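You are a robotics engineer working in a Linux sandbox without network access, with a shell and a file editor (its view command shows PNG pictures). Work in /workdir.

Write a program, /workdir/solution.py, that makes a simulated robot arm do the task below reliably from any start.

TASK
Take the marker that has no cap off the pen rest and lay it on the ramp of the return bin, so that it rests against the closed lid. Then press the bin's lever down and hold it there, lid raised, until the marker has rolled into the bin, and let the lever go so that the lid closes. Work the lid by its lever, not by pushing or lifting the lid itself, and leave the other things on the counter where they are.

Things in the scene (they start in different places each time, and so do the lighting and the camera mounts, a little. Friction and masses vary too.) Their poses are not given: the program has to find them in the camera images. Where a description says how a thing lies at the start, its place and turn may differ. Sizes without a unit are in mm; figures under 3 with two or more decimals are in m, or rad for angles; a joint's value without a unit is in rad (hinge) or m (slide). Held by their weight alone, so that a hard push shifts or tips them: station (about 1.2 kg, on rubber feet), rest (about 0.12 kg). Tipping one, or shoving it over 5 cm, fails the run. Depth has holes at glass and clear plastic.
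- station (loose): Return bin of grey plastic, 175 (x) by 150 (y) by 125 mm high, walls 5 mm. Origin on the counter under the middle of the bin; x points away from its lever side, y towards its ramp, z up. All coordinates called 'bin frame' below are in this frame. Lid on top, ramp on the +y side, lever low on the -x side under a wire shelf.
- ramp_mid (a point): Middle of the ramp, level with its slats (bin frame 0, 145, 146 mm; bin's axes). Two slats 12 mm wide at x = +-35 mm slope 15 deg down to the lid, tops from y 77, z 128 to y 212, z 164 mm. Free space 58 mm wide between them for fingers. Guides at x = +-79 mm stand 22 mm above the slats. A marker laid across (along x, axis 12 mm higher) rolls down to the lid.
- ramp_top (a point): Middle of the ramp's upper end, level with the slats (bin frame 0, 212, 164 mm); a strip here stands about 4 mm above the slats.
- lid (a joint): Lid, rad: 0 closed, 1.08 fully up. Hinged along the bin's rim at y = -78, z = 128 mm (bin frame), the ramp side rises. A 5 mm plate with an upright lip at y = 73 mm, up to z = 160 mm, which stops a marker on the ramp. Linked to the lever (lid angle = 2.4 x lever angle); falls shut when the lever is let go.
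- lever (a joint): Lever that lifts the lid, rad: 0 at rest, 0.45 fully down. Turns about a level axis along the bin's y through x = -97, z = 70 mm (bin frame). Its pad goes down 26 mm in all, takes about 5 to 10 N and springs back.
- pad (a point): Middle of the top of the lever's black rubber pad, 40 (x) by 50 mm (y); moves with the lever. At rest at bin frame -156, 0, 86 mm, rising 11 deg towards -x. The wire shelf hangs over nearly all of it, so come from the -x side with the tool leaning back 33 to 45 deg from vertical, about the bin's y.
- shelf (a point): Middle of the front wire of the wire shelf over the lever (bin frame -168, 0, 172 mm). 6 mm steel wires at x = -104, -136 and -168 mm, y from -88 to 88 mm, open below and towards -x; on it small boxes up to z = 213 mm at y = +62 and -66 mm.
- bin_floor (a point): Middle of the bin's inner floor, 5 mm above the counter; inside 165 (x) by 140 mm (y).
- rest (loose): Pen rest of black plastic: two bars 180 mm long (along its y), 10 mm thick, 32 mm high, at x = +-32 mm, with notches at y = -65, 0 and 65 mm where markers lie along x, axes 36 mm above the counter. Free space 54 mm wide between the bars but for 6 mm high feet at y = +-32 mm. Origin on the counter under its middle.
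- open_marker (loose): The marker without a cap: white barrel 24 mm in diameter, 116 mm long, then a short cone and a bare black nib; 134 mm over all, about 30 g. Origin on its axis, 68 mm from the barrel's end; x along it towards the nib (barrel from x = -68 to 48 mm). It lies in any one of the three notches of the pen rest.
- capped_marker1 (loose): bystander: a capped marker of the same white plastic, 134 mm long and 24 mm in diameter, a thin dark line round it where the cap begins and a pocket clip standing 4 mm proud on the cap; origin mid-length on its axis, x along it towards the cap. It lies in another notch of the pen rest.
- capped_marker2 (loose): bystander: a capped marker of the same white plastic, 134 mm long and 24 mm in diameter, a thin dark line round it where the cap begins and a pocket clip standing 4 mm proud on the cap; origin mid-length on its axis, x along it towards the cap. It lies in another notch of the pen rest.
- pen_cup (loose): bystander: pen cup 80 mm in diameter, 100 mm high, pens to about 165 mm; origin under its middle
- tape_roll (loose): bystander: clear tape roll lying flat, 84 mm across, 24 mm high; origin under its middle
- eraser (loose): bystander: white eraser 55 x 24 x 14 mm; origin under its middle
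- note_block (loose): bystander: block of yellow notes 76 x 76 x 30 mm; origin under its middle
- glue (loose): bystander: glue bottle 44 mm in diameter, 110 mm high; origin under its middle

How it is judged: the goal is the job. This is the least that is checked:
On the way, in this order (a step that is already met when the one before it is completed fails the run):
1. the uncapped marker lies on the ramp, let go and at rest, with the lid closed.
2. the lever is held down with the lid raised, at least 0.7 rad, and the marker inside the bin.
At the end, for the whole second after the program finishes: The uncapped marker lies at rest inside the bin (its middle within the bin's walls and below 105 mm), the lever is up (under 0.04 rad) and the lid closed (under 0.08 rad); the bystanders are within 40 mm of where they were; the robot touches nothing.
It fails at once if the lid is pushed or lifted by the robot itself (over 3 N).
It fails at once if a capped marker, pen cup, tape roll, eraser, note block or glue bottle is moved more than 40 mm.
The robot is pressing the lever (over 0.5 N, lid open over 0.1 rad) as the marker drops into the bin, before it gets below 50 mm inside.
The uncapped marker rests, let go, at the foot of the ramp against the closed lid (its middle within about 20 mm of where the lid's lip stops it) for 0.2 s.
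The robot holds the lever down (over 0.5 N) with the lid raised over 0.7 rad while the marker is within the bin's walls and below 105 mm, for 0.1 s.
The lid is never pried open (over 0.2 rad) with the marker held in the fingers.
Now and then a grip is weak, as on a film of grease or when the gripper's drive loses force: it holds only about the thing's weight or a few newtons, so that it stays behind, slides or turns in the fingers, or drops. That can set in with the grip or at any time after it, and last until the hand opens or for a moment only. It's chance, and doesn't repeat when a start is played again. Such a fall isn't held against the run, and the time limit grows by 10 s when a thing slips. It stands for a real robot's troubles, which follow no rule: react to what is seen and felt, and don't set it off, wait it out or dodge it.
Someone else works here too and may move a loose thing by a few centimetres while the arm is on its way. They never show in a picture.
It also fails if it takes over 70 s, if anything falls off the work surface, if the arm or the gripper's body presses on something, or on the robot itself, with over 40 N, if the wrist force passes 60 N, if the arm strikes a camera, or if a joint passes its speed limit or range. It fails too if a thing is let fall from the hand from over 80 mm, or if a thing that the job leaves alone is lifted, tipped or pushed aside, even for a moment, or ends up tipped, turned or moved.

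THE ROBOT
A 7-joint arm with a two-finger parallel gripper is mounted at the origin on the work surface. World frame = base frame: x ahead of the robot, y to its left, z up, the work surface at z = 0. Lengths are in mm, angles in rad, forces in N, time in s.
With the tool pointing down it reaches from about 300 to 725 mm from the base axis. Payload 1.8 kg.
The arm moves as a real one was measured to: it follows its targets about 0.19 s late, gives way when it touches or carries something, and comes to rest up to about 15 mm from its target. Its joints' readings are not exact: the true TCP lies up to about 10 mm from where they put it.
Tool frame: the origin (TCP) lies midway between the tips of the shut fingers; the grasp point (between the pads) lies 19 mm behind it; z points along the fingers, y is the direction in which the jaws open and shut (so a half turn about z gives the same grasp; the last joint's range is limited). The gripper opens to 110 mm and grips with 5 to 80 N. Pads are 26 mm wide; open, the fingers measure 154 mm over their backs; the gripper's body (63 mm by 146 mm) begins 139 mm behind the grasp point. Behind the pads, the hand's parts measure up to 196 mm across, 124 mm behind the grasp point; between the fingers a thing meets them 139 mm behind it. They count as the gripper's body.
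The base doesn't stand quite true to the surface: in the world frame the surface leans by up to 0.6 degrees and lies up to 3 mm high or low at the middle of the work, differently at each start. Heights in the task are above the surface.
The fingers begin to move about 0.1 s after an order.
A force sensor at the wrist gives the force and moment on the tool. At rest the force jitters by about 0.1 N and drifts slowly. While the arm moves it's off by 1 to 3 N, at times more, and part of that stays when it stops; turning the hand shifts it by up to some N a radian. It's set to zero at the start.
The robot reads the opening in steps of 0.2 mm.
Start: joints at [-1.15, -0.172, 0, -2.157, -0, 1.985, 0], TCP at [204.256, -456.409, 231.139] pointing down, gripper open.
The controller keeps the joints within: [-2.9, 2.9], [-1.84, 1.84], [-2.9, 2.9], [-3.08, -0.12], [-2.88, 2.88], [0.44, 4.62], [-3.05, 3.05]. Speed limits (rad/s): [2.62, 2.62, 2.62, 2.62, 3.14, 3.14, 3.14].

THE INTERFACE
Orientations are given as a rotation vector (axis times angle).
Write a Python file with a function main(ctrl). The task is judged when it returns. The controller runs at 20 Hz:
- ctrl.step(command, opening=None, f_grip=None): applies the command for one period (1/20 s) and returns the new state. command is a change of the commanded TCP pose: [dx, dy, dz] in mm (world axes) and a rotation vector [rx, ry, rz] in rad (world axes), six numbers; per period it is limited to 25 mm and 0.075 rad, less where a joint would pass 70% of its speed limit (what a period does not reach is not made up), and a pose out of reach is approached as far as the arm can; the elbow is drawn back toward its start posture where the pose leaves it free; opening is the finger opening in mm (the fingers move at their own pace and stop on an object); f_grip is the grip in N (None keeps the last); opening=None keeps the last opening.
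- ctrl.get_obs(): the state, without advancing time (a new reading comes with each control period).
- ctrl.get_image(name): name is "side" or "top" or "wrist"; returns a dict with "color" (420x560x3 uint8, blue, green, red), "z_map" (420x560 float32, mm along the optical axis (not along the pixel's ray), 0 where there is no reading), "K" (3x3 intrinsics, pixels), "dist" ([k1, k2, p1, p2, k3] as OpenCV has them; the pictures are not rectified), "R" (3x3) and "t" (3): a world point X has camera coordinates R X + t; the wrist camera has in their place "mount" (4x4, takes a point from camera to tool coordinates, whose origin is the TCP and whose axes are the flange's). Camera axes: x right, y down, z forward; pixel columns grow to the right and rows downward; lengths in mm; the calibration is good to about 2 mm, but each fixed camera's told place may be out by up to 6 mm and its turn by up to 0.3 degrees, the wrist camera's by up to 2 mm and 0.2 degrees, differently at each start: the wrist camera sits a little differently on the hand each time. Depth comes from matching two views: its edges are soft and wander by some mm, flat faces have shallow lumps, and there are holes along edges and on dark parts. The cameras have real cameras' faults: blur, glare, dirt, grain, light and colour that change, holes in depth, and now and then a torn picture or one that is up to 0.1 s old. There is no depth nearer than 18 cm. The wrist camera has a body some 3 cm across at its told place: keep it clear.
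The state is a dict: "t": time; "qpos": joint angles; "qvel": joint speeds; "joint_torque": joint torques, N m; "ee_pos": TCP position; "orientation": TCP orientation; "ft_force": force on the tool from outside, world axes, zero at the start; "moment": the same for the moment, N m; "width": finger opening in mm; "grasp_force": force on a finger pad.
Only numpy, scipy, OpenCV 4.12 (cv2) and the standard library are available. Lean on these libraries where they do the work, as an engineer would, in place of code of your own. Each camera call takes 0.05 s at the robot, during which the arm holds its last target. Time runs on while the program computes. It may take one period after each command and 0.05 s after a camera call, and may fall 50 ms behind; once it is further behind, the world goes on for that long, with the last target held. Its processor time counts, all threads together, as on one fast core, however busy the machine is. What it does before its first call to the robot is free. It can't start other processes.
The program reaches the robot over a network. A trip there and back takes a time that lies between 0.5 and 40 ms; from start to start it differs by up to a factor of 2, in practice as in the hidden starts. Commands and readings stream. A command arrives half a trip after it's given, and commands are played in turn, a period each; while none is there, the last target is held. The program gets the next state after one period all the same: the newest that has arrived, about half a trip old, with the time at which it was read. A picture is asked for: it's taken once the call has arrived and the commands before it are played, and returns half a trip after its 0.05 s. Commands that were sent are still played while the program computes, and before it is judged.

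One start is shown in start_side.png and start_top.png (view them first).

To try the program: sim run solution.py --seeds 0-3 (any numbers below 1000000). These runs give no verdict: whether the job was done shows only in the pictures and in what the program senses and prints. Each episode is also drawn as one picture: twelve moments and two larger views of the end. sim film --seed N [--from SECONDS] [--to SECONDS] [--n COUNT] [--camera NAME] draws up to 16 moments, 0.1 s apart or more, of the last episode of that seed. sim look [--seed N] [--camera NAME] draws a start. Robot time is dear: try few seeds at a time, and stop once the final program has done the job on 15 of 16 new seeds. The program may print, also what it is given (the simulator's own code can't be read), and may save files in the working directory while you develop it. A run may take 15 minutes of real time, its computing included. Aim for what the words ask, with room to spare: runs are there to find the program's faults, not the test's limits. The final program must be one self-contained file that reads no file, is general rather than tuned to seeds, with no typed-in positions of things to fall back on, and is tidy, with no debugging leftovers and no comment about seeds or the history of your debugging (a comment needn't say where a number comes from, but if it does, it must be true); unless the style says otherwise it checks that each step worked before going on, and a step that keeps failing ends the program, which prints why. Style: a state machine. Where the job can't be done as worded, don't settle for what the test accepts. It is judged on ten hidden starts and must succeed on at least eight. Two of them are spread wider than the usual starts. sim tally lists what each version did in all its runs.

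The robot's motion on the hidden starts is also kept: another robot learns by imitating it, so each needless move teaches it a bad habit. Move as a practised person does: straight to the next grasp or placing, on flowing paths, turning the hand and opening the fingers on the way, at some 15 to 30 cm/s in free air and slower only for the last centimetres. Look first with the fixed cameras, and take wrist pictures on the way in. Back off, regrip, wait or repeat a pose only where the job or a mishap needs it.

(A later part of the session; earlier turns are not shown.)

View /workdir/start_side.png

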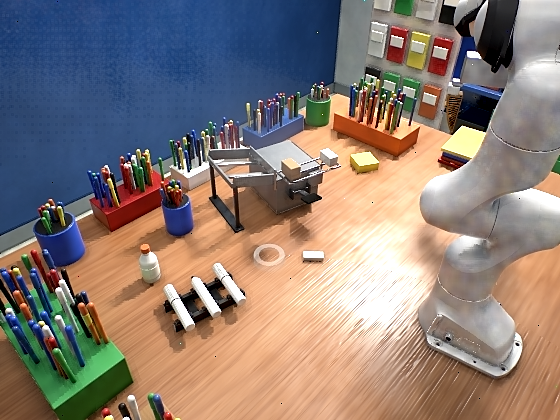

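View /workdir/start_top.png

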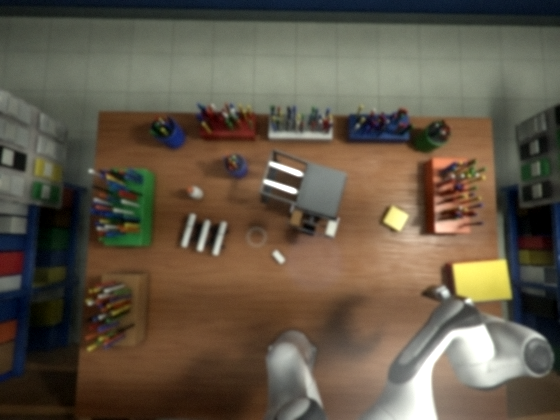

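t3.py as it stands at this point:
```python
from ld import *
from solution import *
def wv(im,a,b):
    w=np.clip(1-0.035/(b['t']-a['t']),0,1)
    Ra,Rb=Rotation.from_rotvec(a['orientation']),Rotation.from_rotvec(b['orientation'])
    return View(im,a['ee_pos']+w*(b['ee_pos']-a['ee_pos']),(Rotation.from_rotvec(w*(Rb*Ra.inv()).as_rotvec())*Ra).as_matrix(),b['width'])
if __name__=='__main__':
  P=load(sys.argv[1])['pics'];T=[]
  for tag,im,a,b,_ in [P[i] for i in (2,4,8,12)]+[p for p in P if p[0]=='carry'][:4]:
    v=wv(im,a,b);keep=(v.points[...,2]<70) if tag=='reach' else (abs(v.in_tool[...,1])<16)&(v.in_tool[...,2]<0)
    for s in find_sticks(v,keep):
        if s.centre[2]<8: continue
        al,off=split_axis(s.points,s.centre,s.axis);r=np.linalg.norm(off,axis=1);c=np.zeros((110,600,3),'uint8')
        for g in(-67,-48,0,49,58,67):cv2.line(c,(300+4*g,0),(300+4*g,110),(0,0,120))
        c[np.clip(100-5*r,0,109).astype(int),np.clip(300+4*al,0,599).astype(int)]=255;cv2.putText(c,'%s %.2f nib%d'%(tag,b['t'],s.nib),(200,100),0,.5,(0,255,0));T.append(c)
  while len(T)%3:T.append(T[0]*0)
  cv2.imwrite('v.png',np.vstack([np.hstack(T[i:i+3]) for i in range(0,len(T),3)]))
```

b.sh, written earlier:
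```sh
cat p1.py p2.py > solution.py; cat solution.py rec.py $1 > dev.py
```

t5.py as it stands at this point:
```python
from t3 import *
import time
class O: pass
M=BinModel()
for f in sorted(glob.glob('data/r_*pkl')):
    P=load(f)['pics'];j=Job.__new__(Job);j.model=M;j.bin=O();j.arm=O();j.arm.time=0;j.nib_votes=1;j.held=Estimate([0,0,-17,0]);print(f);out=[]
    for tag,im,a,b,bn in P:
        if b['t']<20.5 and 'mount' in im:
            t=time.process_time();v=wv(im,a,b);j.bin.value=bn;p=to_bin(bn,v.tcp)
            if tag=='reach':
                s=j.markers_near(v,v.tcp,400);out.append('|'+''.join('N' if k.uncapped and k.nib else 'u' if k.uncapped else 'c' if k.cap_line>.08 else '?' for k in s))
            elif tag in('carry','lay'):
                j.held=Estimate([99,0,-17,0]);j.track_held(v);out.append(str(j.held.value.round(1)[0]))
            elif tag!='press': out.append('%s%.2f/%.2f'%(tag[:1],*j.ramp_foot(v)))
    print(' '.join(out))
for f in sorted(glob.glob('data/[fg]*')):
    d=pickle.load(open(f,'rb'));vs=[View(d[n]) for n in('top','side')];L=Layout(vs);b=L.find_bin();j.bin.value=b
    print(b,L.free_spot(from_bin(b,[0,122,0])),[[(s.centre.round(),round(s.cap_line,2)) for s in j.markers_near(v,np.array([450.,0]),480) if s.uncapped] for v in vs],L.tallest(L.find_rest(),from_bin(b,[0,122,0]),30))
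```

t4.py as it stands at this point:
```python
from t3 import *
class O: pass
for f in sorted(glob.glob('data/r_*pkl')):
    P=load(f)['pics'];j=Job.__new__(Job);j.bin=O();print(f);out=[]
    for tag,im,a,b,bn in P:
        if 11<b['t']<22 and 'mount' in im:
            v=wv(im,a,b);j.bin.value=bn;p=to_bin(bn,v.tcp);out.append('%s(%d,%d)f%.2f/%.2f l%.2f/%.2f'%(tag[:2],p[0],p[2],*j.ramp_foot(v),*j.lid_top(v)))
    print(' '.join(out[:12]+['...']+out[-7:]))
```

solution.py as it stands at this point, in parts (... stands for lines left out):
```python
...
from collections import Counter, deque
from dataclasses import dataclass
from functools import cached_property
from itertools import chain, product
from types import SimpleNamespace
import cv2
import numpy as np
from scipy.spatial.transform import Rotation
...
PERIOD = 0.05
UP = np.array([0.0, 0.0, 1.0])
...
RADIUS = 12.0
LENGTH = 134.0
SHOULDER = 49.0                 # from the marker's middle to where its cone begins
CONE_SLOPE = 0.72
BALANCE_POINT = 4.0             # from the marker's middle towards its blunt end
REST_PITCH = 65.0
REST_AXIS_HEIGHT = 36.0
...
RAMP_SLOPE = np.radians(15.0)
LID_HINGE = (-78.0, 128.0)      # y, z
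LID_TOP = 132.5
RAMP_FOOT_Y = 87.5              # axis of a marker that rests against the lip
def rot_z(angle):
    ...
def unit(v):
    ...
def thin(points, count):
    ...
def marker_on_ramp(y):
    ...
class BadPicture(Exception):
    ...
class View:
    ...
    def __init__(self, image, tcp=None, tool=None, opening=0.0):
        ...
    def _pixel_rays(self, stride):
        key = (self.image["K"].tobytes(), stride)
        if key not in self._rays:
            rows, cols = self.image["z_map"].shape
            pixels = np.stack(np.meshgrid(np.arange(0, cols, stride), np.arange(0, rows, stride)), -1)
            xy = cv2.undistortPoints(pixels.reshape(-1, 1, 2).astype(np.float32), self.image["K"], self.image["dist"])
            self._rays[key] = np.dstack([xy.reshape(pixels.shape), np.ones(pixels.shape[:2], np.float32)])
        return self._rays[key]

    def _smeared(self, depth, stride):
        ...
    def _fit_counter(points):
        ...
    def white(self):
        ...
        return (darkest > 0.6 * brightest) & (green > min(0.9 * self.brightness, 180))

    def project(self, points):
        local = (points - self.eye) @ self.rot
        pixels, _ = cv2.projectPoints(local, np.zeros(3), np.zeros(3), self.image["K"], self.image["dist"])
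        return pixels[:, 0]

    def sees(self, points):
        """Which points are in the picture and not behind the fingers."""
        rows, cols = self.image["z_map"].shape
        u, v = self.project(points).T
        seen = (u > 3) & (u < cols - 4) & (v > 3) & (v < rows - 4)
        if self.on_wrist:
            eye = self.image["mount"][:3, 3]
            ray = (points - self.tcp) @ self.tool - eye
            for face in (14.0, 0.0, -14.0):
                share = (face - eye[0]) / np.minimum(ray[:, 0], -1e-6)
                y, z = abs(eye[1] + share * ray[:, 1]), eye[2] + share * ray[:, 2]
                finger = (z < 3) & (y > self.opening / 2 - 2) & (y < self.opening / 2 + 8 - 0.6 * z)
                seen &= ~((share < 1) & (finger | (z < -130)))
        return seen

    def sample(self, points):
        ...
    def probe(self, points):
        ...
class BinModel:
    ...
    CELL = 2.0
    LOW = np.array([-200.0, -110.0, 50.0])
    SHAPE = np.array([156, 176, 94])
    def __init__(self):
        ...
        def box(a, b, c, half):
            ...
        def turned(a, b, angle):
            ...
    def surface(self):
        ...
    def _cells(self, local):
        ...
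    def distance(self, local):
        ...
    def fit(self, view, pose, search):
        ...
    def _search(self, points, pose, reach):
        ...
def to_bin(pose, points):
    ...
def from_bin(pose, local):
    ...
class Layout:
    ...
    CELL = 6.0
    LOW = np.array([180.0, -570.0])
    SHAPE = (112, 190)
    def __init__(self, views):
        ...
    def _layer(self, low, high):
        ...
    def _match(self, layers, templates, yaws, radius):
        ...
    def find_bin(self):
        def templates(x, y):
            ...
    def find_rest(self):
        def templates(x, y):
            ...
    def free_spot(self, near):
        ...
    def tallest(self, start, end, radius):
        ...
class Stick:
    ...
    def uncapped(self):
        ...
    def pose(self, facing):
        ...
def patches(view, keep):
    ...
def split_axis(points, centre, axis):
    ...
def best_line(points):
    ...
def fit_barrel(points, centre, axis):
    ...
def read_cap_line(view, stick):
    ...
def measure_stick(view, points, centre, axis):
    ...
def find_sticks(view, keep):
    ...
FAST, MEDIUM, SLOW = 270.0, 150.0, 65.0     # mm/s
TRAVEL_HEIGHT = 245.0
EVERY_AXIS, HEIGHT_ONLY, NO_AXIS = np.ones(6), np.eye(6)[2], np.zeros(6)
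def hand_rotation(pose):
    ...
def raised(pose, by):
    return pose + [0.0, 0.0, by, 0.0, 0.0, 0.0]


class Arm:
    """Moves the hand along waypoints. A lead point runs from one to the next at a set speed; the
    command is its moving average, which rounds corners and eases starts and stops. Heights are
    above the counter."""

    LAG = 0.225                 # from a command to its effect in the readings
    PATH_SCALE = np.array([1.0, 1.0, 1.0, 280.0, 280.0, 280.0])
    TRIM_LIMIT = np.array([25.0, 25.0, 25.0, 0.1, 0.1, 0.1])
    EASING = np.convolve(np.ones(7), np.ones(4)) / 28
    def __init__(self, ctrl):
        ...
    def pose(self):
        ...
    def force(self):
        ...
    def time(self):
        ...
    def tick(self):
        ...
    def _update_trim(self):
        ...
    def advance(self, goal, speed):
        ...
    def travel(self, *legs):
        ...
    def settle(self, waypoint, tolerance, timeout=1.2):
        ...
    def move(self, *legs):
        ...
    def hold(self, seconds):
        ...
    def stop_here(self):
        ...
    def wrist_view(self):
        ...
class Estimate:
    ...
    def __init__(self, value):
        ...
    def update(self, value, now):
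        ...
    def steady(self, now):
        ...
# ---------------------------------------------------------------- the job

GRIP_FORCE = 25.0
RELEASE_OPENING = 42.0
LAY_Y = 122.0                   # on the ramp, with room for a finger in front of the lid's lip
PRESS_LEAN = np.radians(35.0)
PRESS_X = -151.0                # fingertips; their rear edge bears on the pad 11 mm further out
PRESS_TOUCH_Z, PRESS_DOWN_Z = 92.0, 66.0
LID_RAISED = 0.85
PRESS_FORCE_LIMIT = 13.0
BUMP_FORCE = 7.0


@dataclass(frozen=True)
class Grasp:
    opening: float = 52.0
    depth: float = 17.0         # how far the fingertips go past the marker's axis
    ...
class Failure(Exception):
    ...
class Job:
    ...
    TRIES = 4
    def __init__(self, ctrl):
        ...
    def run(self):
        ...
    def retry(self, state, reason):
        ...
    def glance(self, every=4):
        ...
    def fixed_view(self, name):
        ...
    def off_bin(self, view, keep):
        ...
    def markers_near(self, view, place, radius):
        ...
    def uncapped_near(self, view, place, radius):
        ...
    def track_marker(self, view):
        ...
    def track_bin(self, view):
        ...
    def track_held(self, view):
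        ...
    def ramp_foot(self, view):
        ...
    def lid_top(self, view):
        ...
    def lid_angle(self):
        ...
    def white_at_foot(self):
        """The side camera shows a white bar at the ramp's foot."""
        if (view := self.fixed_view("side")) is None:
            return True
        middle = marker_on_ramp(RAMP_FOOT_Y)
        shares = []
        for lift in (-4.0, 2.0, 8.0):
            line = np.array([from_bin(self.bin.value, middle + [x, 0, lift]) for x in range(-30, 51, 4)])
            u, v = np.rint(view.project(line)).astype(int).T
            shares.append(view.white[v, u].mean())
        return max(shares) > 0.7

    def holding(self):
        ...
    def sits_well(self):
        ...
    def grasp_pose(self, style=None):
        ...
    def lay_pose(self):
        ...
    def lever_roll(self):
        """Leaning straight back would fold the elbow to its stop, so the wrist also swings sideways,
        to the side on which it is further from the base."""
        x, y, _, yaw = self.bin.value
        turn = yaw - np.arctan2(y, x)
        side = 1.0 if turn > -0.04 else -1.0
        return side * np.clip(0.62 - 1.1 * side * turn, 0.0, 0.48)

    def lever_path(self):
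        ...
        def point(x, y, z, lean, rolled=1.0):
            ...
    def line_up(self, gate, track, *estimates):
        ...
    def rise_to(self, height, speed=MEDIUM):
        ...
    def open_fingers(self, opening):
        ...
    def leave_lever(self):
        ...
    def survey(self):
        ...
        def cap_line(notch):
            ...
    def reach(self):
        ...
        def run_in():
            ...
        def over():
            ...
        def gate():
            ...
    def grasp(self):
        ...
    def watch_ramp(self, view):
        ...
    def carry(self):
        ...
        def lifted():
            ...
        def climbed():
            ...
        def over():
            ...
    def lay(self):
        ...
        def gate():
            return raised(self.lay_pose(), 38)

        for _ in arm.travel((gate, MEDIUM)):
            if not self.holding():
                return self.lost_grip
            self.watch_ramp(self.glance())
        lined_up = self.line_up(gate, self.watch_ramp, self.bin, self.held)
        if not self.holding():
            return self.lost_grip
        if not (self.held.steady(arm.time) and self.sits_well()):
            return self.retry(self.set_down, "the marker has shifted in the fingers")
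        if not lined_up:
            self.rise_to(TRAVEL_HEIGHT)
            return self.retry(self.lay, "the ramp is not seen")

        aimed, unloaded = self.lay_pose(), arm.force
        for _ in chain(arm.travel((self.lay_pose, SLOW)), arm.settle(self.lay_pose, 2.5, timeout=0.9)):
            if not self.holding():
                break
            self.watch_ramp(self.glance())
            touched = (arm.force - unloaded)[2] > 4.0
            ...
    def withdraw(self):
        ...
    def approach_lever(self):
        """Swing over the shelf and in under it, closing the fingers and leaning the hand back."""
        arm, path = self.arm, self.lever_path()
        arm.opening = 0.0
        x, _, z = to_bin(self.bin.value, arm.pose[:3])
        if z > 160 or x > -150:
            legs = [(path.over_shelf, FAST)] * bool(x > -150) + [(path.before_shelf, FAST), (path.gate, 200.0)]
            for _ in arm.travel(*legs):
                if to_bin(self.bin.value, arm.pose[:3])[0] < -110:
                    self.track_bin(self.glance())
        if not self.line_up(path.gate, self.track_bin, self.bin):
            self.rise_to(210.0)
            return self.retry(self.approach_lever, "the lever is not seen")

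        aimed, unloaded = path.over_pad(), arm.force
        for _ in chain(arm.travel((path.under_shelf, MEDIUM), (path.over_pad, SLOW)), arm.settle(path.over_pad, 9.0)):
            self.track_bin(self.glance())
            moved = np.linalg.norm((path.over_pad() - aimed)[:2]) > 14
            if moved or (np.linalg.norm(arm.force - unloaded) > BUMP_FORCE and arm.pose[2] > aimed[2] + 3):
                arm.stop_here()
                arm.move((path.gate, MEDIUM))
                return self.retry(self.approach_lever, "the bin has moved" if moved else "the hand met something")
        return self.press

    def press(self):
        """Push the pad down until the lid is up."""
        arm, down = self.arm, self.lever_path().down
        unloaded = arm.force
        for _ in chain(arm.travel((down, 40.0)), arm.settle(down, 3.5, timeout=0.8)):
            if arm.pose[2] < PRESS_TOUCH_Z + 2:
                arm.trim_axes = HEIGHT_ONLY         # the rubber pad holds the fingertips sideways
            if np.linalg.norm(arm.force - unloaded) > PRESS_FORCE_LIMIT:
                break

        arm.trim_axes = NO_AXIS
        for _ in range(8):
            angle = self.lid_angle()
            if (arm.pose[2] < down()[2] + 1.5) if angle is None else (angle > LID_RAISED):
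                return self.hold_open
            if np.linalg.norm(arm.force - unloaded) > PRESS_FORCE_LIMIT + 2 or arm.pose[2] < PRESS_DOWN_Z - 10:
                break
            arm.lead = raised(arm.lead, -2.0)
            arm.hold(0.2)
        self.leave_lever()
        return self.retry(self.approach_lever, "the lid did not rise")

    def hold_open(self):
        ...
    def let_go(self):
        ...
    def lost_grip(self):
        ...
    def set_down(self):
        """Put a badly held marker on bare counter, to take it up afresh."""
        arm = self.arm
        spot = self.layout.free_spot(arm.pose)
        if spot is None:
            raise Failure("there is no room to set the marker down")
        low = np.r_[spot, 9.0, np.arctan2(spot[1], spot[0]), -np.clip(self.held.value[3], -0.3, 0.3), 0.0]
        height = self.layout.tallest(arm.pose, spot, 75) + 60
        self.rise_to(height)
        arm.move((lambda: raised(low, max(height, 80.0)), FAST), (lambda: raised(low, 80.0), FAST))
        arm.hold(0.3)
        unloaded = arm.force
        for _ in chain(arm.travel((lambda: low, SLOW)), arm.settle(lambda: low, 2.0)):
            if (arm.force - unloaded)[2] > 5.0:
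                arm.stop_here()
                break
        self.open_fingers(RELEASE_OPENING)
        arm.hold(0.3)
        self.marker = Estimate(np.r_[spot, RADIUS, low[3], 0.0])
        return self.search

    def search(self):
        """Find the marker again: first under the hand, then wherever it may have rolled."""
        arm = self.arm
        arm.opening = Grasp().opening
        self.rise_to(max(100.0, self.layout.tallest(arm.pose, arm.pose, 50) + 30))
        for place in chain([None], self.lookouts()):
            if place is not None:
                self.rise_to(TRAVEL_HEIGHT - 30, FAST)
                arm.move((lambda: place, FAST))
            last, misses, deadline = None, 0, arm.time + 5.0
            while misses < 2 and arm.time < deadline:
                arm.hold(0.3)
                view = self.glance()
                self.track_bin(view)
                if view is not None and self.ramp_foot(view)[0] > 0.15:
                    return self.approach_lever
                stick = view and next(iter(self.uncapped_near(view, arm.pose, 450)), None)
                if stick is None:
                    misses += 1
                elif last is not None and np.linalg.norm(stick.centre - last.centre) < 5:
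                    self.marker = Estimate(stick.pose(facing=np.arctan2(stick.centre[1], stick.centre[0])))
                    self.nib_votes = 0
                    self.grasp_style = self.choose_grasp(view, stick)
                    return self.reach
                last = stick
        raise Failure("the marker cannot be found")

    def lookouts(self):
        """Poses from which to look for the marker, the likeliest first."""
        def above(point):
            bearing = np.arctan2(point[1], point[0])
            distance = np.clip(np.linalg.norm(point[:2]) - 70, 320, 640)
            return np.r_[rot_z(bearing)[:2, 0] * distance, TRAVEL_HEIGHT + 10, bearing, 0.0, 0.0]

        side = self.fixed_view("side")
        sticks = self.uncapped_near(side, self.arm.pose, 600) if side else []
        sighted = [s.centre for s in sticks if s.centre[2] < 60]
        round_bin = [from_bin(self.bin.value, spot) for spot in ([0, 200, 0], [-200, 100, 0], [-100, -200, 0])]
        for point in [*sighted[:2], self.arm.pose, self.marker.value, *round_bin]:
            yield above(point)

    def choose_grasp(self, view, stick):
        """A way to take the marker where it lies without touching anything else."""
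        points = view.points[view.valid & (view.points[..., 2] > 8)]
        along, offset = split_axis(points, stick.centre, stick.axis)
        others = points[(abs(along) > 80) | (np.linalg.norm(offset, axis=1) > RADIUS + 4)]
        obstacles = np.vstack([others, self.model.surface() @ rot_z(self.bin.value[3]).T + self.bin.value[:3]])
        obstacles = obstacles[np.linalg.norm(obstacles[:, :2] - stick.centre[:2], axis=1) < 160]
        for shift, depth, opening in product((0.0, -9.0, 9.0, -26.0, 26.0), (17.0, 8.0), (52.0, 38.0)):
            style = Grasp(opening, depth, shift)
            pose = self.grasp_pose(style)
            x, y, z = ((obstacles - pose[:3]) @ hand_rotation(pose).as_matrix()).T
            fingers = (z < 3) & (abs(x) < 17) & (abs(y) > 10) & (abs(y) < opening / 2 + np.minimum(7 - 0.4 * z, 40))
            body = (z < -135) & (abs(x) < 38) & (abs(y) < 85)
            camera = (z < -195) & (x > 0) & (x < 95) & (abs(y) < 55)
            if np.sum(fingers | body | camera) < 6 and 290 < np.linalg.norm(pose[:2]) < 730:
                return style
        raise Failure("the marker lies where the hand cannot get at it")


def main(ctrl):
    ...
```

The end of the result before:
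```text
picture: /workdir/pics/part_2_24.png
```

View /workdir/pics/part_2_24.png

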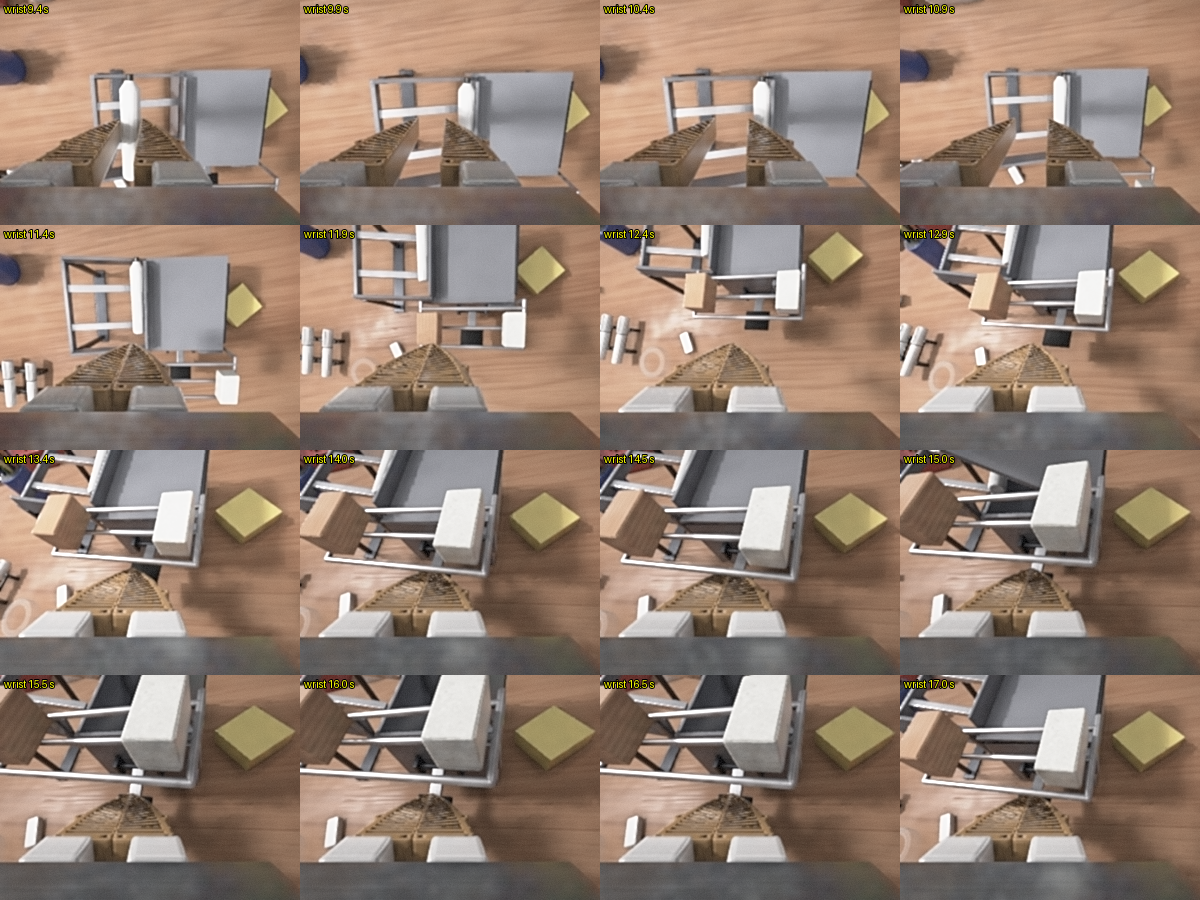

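```bash
cd /workdir; python3 - <<'E'
s=open('p2.py').read()
def rep(a,b):
    global s
    assert a in s,a
    s=s.replace(a,b)
rep('''            u, v = np.rint(view.project(line)).astype(int).T
            shares.append(view.white[v, u].mean())
''','''            u, v = view.pixels(line)
            in_front = ~view.holes[v, u] & (np.linalg.norm(view.points[v, u] - line, axis=1) > 90)    # the arm
            shares.append(np.mean(view.white[v, u] & ~in_front))
''')
a=s.index("        def above(point):");b=s.index("    def choose_grasp")
s=s[:a]+'''        def above(point, yaw):
            place = point[:2] - 70 * rot_z(yaw)[:2, 0]      # in front of the fingers, where the camera sees it
            place *= np.clip(np.linalg.norm(place), 320, 660) / np.linalg.norm(place)
            return np.r_[place, TRAVEL_HEIGHT, yaw, 0.0, 0.0]

        start = self.arm.pose
        side = self.fixed_view("side")
        sticks = self.uncapped_near(side, start, 600) if side else []
        for stick in [s for s in sticks if s.centre[2] < 60][:2]:
            yield above(stick.centre, stick.pose(facing=bearing(stick.centre))[3])
        round_bin = [from_bin(self.bin.value, spot) for spot in ([0, 200, 0], [-200, 100, 0], [-100, -200, 0])]
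        for point in [self.marker.value, start, *round_bin]:
            yield above(point, self.bin.value[3])

'''+s[b:]
rep("facing=np.arctan2(stick.centre[1], stick.centre[0])","facing=bearing(stick.centre)")
rep("np.arctan2(spot[1], spot[0])","bearing(spot)")
rep('''        x, y, _, yaw = self.bin.value
        turn = yaw - np.arctan2(y, x)
''','''        turn = self.bin.value[3] - bearing(self.bin.value)
''')
rep("280.0, 280.0, 280.0])","230.0, 230.0, 230.0])     # mm of path per mm, or per rad")
rep("(arm.force - unloaded)[2] > 4.0","(arm.force - unloaded)[2] > TOUCH_FORCE")
rep("(arm.force - unloaded)[2] > 5.0","(arm.force - unloaded)[2] > TOUCH_FORCE")
rep("BUMP_FORCE = 7.0","TOUCH_FORCE, BUMP_FORCE = 5.0, 7.0")
rep("PRESS_FORCE_LIMIT = 13.0","PRESS_FORCE_LIMIT = 13.0        # much more would tip the bin")
rep("if np.linalg.norm(arm.force - unloaded) > PRESS_FORCE_LIMIT:","if (arm.force - unloaded)[2] > PRESS_FORCE_LIMIT:")
rep("if np.linalg.norm(arm.force - unloaded) > PRESS_FORCE_LIMIT + 2 or","if (arm.force - unloaded)[2] > PRESS_FORCE_LIMIT or")
rep("92.0, 66.0","92.0, 65.0")
rep("(path.gate, 200.0)","(path.gate, FAST)")
open('p2.py','w').write(s)
s=open('p1.py').read()
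rep('''def thin(''','''def bearing(point):
    return np.arctan2(point[1], point[0])


def thin(''')
rep('''    def sees(self''','''    def pixels(self, points):
        """Columns and rows of the pixels nearest to the given points."""
        rows, cols = self.image["z_map"].shape
        return np.clip(np.rint(self.project(points)), 0, [cols - 1, rows - 1]).astype(int).T

    def sees(self''')
rep('''        rows, cols = self.image["z_map"].shape
        u, v = np.rint(self.project(points)).astype(int).T
        depth = self.image["z_map"][np.clip(v, 0, rows - 1), np.clip(u, 0, cols - 1)]
''','''        u, v = self.pixels(points)
        depth = self.image["z_map"][v, u]
''')
open('p1.py','w').write(s)
E
sh b.sh; cat > t7.py <<'E'
from t3 import *
M=BinModel();fs=[pickle.load(open(f,'rb')) for f in sorted(glob.glob('data/[fg]*'))]
for f in sorted(glob.glob('data/r_*pkl')+glob.glob('old/r_2257*pkl')):
    P=pickle.load(open(f+'.0','rb'));fs.append(dict(top=P[0][1],side=P[1][1]))
for d in fs:
    vs=[View(d[n]) for n in('top','side')];o=[]
    for V in(vs,vs[:1],vs[1:]):
        L=Layout(V);m=L._match;R=[]
        L._match=lambda *a:(R.append(m(*a)),R[-1])[1]
        L.find_bin();L.find_rest();o.append(R)
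    print(' | '.join('%.2f d%3.0f %.2f d%3.0f'%(R[0][0],np.linalg.norm((R[0][1]-o[0][0][1])*[1,1,1,100]),R[1][0],np.linalg.norm((R[1][1]-o[0][1][1])*[1,1,1,100])) for R in o))
E
python3 t7.py; cat solution.py | sed -n 1,330p
```

```text
2.17 d  0 3.38 d  0 | 1.28 d  0 1.70 d  6 | 0.96 d  6 1.86 d  6
2.13 d  0 3.36 d  0 | 1.34 d  0 1.60 d  8 | 1.00 d  6 1.81 d 18
1.95 d  0 3.55 d  0 | 1.32 d  6 1.77 d  0 | 0.89 d  6 1.79 d  0
1.82 d  0 3.51 d  0 | 1.30 d  8 1.75 d  0 | 0.88 d 13 1.80 d  6
1.97 d  0 3.40 d  0 | 1.34 d  8 1.81 d  6 | 0.88 d 24 1.74 d 13
1.89 d  0 3.59 d  0 | 1.36 d  0 1.89 d  0 | 0.75 d  8 1.70 d  0
1.96 d  0 3.56 d  0 | 1.31 d  8 1.85 d  0 | 0.80 d  8 1.78 d  8
2.12 d  0 3.13 d  0 | 1.36 d  8 1.68 d  6 | 0.94 d  0 1.79 d  6
2.20 d  0 3.42 d  0 | 1.37 d  0 1.79 d  8 | 0.97 d  8 1.81 d  6
1.96 d  0 3.23 d  0 | 1.33 d  0 1.79 d  0 | 0.82 d  8 1.68 d  8
2.04 d  0 3.52 d  0 | 1.33 d  0 1.87 d  0 | 0.83 d  6 1.80 d  6
1.86 d  0 3.03 d  0 | 1.33 d  0 1.79 d  8 | 0.82 d 12 1.91 d  8
1.97 d  0 3.60 d  0 | 1.35 d  6 1.76 d  6 | 0.89 d 13 1.85 d  0
1.91 d  0 3.60 d  0 | 1.35 d  0 1.81 d  0 | 0.76 d  8 1.80 d  6
1.84 d  0 2.85 d  0 | 1.33 d 13 1.75 d  8 | 0.89 d  8 1.88 d 13
2.03 d  0 3.61 d  0 | 1.32 d  0 1.72 d  6 | 0.84 d 24 1.90 d  0
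2.02 d  0 3.17 d  0 | 1.31 d  6 1.80 d  8 | 0.83 d 24 1.84 d  6
1.84 d  0 3.45 d  0 | 1.33 d  0 1.69 d 17 | 0.78 d 12 1.84 d  8
2.11 d  0 3.23 d  0 | 1.30 d  8 1.57 d  6 | 0.96 d 23 1.77 d  0
2.00 d  0 3.50 d  0 | 1.30 d  6 1.70 d  0 | 0.89 d  0 1.83 d  6
2.05 d  0 3.21 d  0 | 1.35 d  8 1.71 d  0 | 0.78 d 23 1.66 d 18
2.03 d  0 3.26 d  0 | 1.30 d  6 1.72 d  6 | 0.87 d 13 1.63 d  8
"""Return the uncapped marker: pen rest -> ramp of the bin -> lever -> lid closed.

The fixed cameras give the layout; the wrist camera refines it on the way in.
Lengths are in mm, angles in rad, forces in N. A hand pose is (x, y, z, yaw, lean, roll).
"""
from collections import Counter, deque
from dataclasses import dataclass
from functools import cached_property
from itertools import chain, product
from types import SimpleNamespace

import cv2
import numpy as np
from scipy.spatial.transform import Rotation

cv2.setNumThreads(1)

PERIOD = 0.05
UP = np.array([0.0, 0.0, 1.0])

# Marker and pen rest.
RADIUS = 12.0
LENGTH = 134.0
SHOULDER = 49.0                 # from the marker's middle to where its cone begins
CONE_SLOPE = 0.72
BALANCE_POINT = 4.0             # from the marker's middle towards its blunt end
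REST_PITCH = 65.0
REST_AXIS_HEIGHT = 36.0

# Bin, in its own frame.
RAMP_SLOPE = np.radians(15.0)
LID_HINGE = (-78.0, 128.0)      # y, z
LID_TOP = 132.5
RAMP_FOOT_Y = 87.5              # axis of a marker that rests against the lip


def rot_z(angle):
    c, s = np.cos(angle), np.sin(angle)
    return np.array([[c, -s, 0.0], [s, c, 0.0], [0.0, 0.0, 1.0]])


def unit(v):
    return v / max(np.linalg.norm(v), 1e-9)


def bearing(point):
    return np.arctan2(point[1], point[0])


def thin(points, count):
    """At most `count` of the points, evenly picked."""
    return points[np.linspace(0, len(points) - 1, min(count, len(points))).astype(int)]


def marker_on_ramp(y):
    """Middle of a marker that lies across the slats at this y, in the bin frame."""
    return np.array([0.0, y, 128.0 + (y - 77.0) * np.tan(RAMP_SLOPE) + RADIUS / np.cos(RAMP_SLOPE)])


# ---------------------------------------------------------------- pictures

class BadPicture(Exception):
    """The counter cannot be made out in a picture."""


class View:
    """A picture as a coloured point cloud, levelled so that z is height above the counter."""

    _rays = {}

    def __init__(self, image, tcp=None, tool=None, opening=0.0):
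        self.image, self.opening = image, opening
        self.on_wrist = tcp is not None
        stride = 2 if self.on_wrist else 1
        if self.on_wrist:
            rot, eye = tool @ image["mount"][:3, :3], tcp + tool @ image["mount"][:3, 3]
        else:
            rot, eye = image["R"].T, -image["R"].T @ image["t"]
        depth = np.ascontiguousarray(image["z_map"][::stride, ::stride])
        self.colour = np.ascontiguousarray(image["color"][::stride, ::stride])
        local = self._pixel_rays(stride) * depth[..., None]
        self.holes = depth <= 0
        self.valid = ~self.holes & ~self._smeared(depth, stride)

        sparse = local[::4, ::4][self.valid[::4, ::4]] @ rot.T + eye
        plane, on_counter = self._fit_counter(sparse)
        self.brightness = np.median(self.colour[::4, ::4][self.valid[::4, ::4]][on_counter, 1])
        pivot = tcp if self.on_wrist else np.append(sparse[on_counter, :2].mean(0), 0.0)
        self.floor = plane @ [pivot[0], pivot[1], 1.0]
        level = Rotation.from_rotvec([-plane[1], plane[0], 0.0]).as_matrix()
        self.rot = level @ rot
        self.eye = level @ (eye - pivot) + pivot - self.floor * UP
        self.points = cv2.transform(local, np.c_[self.rot, self.eye])
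        if self.on_wrist:
            self.tcp, self.tool = tcp - self.floor * UP, level @ tool
            self.in_tool = cv2.transform(local, image["mount"][:3])
            x, y, z = np.moveaxis(self.in_tool, -1, 0)
            self.valid &= ~((abs(x) < 18) & (z < 6) & (abs(y) > opening / 2 - 3) & (abs(y) < opening / 2 + 35))

    def _pixel_rays(self, stride):
        key = (self.image["K"].tobytes(), stride)
        if key not in self._rays:
            rows, cols = self.image["z_map"].shape
            pixels = np.stack(np.meshgrid(np.arange(0, cols, stride), np.arange(0, rows, stride)), -1)
            xy = cv2.undistortPoints(pixels.reshape(-1, 1, 2).astype(np.float32), self.image["K"], self.image["dist"])
            self._rays[key] = np.dstack([xy.reshape(pixels.shape), np.ones(pixels.shape[:2], np.float32)])
        return self._rays[key]

    def _smeared(self, depth, stride):
        """Pixels strung out along the ray between an edge and what lies behind it."""
        kernel = np.ones((3, 3), np.uint8)
        spread = cv2.dilate(depth, kernel) - cv2.erode(np.where(depth > 0, depth, np.float32(1e4)), kernel)
        return spread > 10.0 * stride * depth / self.image["K"][0, 0]

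    @staticmethod
    def _fit_counter(points):
        """Plane z = a x + b y + c through the counter, and which points lie on it."""
        design = np.c_[points[:, :2], np.ones(len(points))]
        plane = np.zeros(3)
        for tolerance in (35.0, 14.0, 7.0, 4.0):
            near = abs(points[:, 2] - design @ plane) < tolerance
            if near.sum() < 60:
                raise BadPicture
            plane = np.linalg.lstsq(design[near], points[near, 2], rcond=None)[0]
        return plane, near

    @cached_property
    def white(self):
        """Pixels that are pale and about as bright as the counter, or brighter."""
        blue, green, red = cv2.split(cv2.blur(self.colour, (3, 3)) if self.on_wrist else self.colour)
        darkest, brightest = np.minimum(np.minimum(blue, green), red), np.maximum(np.maximum(blue, green), red)
        return (darkest > 0.6 * brightest) & (green > min(0.9 * self.brightness, 180))

    def project(self, points):
        local = (points - self.eye) @ self.rot
        pixels, _ = cv2.projectPoints(local, np.zeros(3), np.zeros(3), self.image["K"], self.image["dist"])
        return pixels[:, 0]

    def pixels(self, points):
        """Columns and rows of the pixels nearest to the given points."""
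        rows, cols = self.image["z_map"].shape
        return np.clip(np.rint(self.project(points)), 0, [cols - 1, rows - 1]).astype(int).T

    def sees(self, points):
        """Which points are in the picture and not behind the fingers."""
        rows, cols = self.image["z_map"].shape
        u, v = self.project(points).T
        seen = (u > 3) & (u < cols - 4) & (v > 3) & (v < rows - 4)
        if self.on_wrist:
            eye = self.image["mount"][:3, 3]
            ray = (points - self.tcp) @ self.tool - eye
            for face in (14.0, 0.0, -14.0):
                share = (face - eye[0]) / np.minimum(ray[:, 0], -1e-6)
                y, z = abs(eye[1] + share * ray[:, 1]), eye[2] + share * ray[:, 2]
                finger = (z < 3) & (y > self.opening / 2 - 2) & (y < self.opening / 2 + 8 - 0.6 * z)
                seen &= ~((share < 1) & (finger | (z < -130)))
        return seen

    def sample(self, points):
        """Brightness of the picture at the given points."""
        pixels = self.project(points).astype(np.float32)[None]
        return cv2.remap(self.image["color"], pixels, None, cv2.INTER_LINEAR)[0].mean(1)

    def probe(self, points):
        """Shares of the given points at which a surface is seen, and through which the camera sees."""
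        u, v = self.pixels(points)
        depth = self.image["z_map"][v, u]
        beyond = depth - ((points - self.eye) @ self.rot)[:, 2]
        read = self.sees(points) & (depth > 0)
        return np.mean(read & (abs(beyond) < 7)), np.mean(read & (beyond > 12))


# ---------------------------------------------------------------- the bin

class BinModel:
    """Signed distance to the bin with its lid closed, on a grid in the bin frame."""

    CELL = 2.0
    LOW = np.array([-200.0, -110.0, 50.0])
    SHAPE = np.array([156, 176, 94])

    def __init__(self):
        axes = [(low + self.CELL * np.arange(n)).astype(np.float32) for low, n in zip(self.LOW, self.SHAPE)]
        x, y, z = np.meshgrid(*axes, indexing="ij", sparse=True)

        def box(a, b, c, half):
            q = [abs(v) - h for v, h in zip((a, b, c), half)]
            outside = np.sqrt(sum(np.maximum(v, 0) ** 2 for v in q))
            return outside + np.minimum(np.maximum(np.maximum(q[0], q[1]), q[2]), 0)

        def turned(a, b, angle):
            c, s = float(np.cos(angle)), float(np.sin(angle))
            return c * a + s * b, c * b - s * a

        along, above = turned(y - 145, z - 146, RAMP_SLOPE)
        pad_x, pad_z = turned(x + 156, z - 86, np.radians(-11))
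        parts = [
            box(x, y + 2, z, (86, 75, LID_TOP - 2)) - 2,            # bin and lid
            box(x, y - 73, z - 145, (84, 0, 13)) - 2,                # lip
            box(abs(x) - 35, along, above + 5, (1, 68, 0)) - 5,     # slats
            box(abs(x) - 79, along, above - 8, (0, 68, 12)) - 2,    # guides
            box(x, y - 213, z - 162, (78, 0, 3)) - 3,               # strip at the top of the ramp
            box(pad_x, y, pad_z + 3, (20, 25, 3)),                  # pad
            box(x + 136, y - 62, z - 194, (24, 16, 19)),            # boxes on the shelf
            box(x + 138, y + 66, z - 189, (25, 14, 14)),
            box(x + 136, abs(y) - 85, z - 172, (32, 0, 0)) - 3,     # wires
            *(box(x - wire, y, z - 172, (0, 85, 0)) - 3 for wire in (-104, -136, -168)),
        ]
        field = parts[0]
        for part in parts[1:]:
            field = np.minimum(field, part)
        self.field = field.astype(np.float32).ravel()
        self.normals = np.stack(np.gradient(field, self.CELL), -1).astype(np.float32).reshape(-1, 3)

    def surface(self):
        """Points on the bin's surface, in the bin frame."""
        cells = np.flatnonzero(abs(self.field) < 0.5 * self.CELL)[::3]
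        return self.LOW + self.CELL * np.column_stack(np.unravel_index(cells, self.SHAPE))

    def _cells(self, local):
        index = np.clip(np.rint((local - self.LOW) / self.CELL), 0, self.SHAPE - 1)
        flat = index @ [self.SHAPE[1] * self.SHAPE[2], self.SHAPE[2], 1]
        return flat.astype(int), local - self.LOW - self.CELL * index

    def distance(self, local):
        return self.field[self._cells(local)[0]]

    def fit(self, view, pose, search):
        """Bin pose (x, y, z, yaw) that explains the view, starting from `pose`; None if none does."""
        keep = view.valid & (view.points[..., 2] > 65) & (view.points[..., 2] < 225)
        if view.on_wrist:
            keep &= ~((abs(view.in_tool[..., 1]) < 17) & (view.in_tool[..., 2] < 12))    # a held marker
        points = view.points[keep]
        local = to_bin(pose, points)
        near = (abs(local[:, 0] + 44) < 132 + search) & (abs(local[:, 1] - 64) < 156 + search)
        if near.sum() < 400:
            return None
        points = points[near]
        on_lid = abs(points[:, 2] - LID_TOP) < 5
        points = np.vstack([thin(points[~on_lid], 900), thin(points[on_lid], 300)]).astype(float)

        pose = self._search(thin(points, 220), pose, search)
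        for scale in np.array([3.0, 3.0, 2.0, 2.0, 1.5, 1.5, 1.2, 1.2, 1.2, 1.2, 1.2, 1.2]) * (2.5 if view.on_wrist else 5.0):
            local = to_bin(pose, points)
            cell, offset = self._cells(local)
            normal = self.normals[cell]
            error = self.field[cell] + (normal * offset).sum(1)
            facing = normal @ unit(to_bin(pose, view.eye) - local.mean(0)) > -0.4
            weight = facing / (1 + (error / scale) ** 2) ** 2
            jacobian = np.c_[normal, (normal[:, 1] * local[:, 0] - normal[:, 0] * local[:, 1]) / 100]
            information = jacobian.T @ (jacobian * weight[:, None])
            step = np.linalg.solve(information + 2 * np.eye(4), jacobian.T @ (weight * error))
            pose = pose + np.append(rot_z(pose[3]) @ step[:3], step[3] / 100)
        if np.mean(abs(error) < 1.6 * scale) < 0.6 or np.linalg.eigvalsh(information)[0] < 12:
            return None
        return pose

    def _search(self, points, pose, reach):
        """The best of a grid of poses around `pose`."""
        span = np.arange(-reach, reach + 1, 8.0)
        shifts = np.stack(np.meshgrid(span, span, [0.0]), -1).reshape(-1, 3)
        best = (np.inf, pose)
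        for turn in (0.0, -0.09, 0.09):
            turned = np.array([pose[0], pose[1], 0.0, pose[3] + turn])
            cost = np.minimum(abs(self.distance(to_bin(turned, points) - shifts[:, None])), 10).sum(1)
            if cost.min() < best[0]:
                best = (cost.min(), np.append(from_bin(turned, shifts[cost.argmin()]), turned[3]))
        return best[1]


def to_bin(pose, points):
    return (points - pose[:3]) @ rot_z(pose[3])


def from_bin(pose, local):
    return rot_z(pose[3]) @ np.asarray(local, float) + pose[:3]


# ---------------------------------------------------------------- the layout

class Layout:
    """Height maps of the counter within the arm's reach, from the fixed cameras."""

    CELL = 6.0
    LOW = np.array([180.0, -570.0])
    SHAPE = (112, 190)

    def __init__(self, views):
        self.maps = []
        for view in views:
            points = view.points[~view.holes]
            cell = np.rint((points[:, :2] - self.LOW) / self.CELL).astype(int)
            inside = (cell >= 0).all(1) & (cell < self.SHAPE).all(1) & (points[:, 2] < 260)
            heights = np.full(self.SHAPE, -99.0, np.float32)
            np.maximum.at(heights, tuple(cell[inside].T), points[inside, 2])
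            self.maps.append(heights)

    def _layer(self, low, high):
        """Per camera +1 where the height is in the band, -1 where it is not, 0 where unseen."""
        return sum(np.where((h > low) & (h < high), 1.0, -1.0 * (h > -50)) for h in self.maps).astype(np.float32)

    def _match(self, layers, templates, yaws, radius):
        """Pose (x, y, 0, yaw) at which the templates fit the layers best, and its score."""
        span = np.arange(-radius, radius + 1, self.CELL)
        grid = np.stack(np.meshgrid(span, span, indexing="ij"), -1)
        best = (-np.inf, None)
        for yaw in yaws:
            x, y = np.moveaxis(grid @ rot_z(yaw)[:2, :2], -1, 0)
            score = sum(cv2.filter2D(layer, -1, template.astype(np.float32), borderType=cv2.BORDER_CONSTANT)
                        for layer, template in zip(layers, templates(x, y)))
            _, peak, _, (col, row) = cv2.minMaxLoc(score)
            if peak > best[0]:
                best = (peak, np.r_[self.LOW + self.CELL * np.array([row, col]), 0.0, yaw])
        return best

    def find_bin(self):
        def templates(x, y):
            lid = (abs(x) < 88) & (abs(y) < 76)
            boxes = (abs(x + 136) < 25) & (abs(abs(y + 2) - 64) < 18)
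            return lid / lid.sum(), 0.5 * boxes / boxes.sum()

        layers = self._layer(116, 150), np.maximum(self._layer(190, 228), 0)
        score, pose = self._match(layers, templates, np.radians(np.arange(-80, 81, 8)), 186)
        return pose if score > 0.8 else None

    def find_rest(self):
        def templates(x, y):
            across = abs((y + REST_PITCH / 2) % REST_PITCH - REST_PITCH / 2)
            markers = (abs(x) < 62) & (abs(y) < 90) & (across < 12)
            gaps = (abs(x) < 90) & (abs(y) < 110) & ((abs(x) > 74) | ((across > 22) & (abs(abs(x) - 32) > 10)))
```

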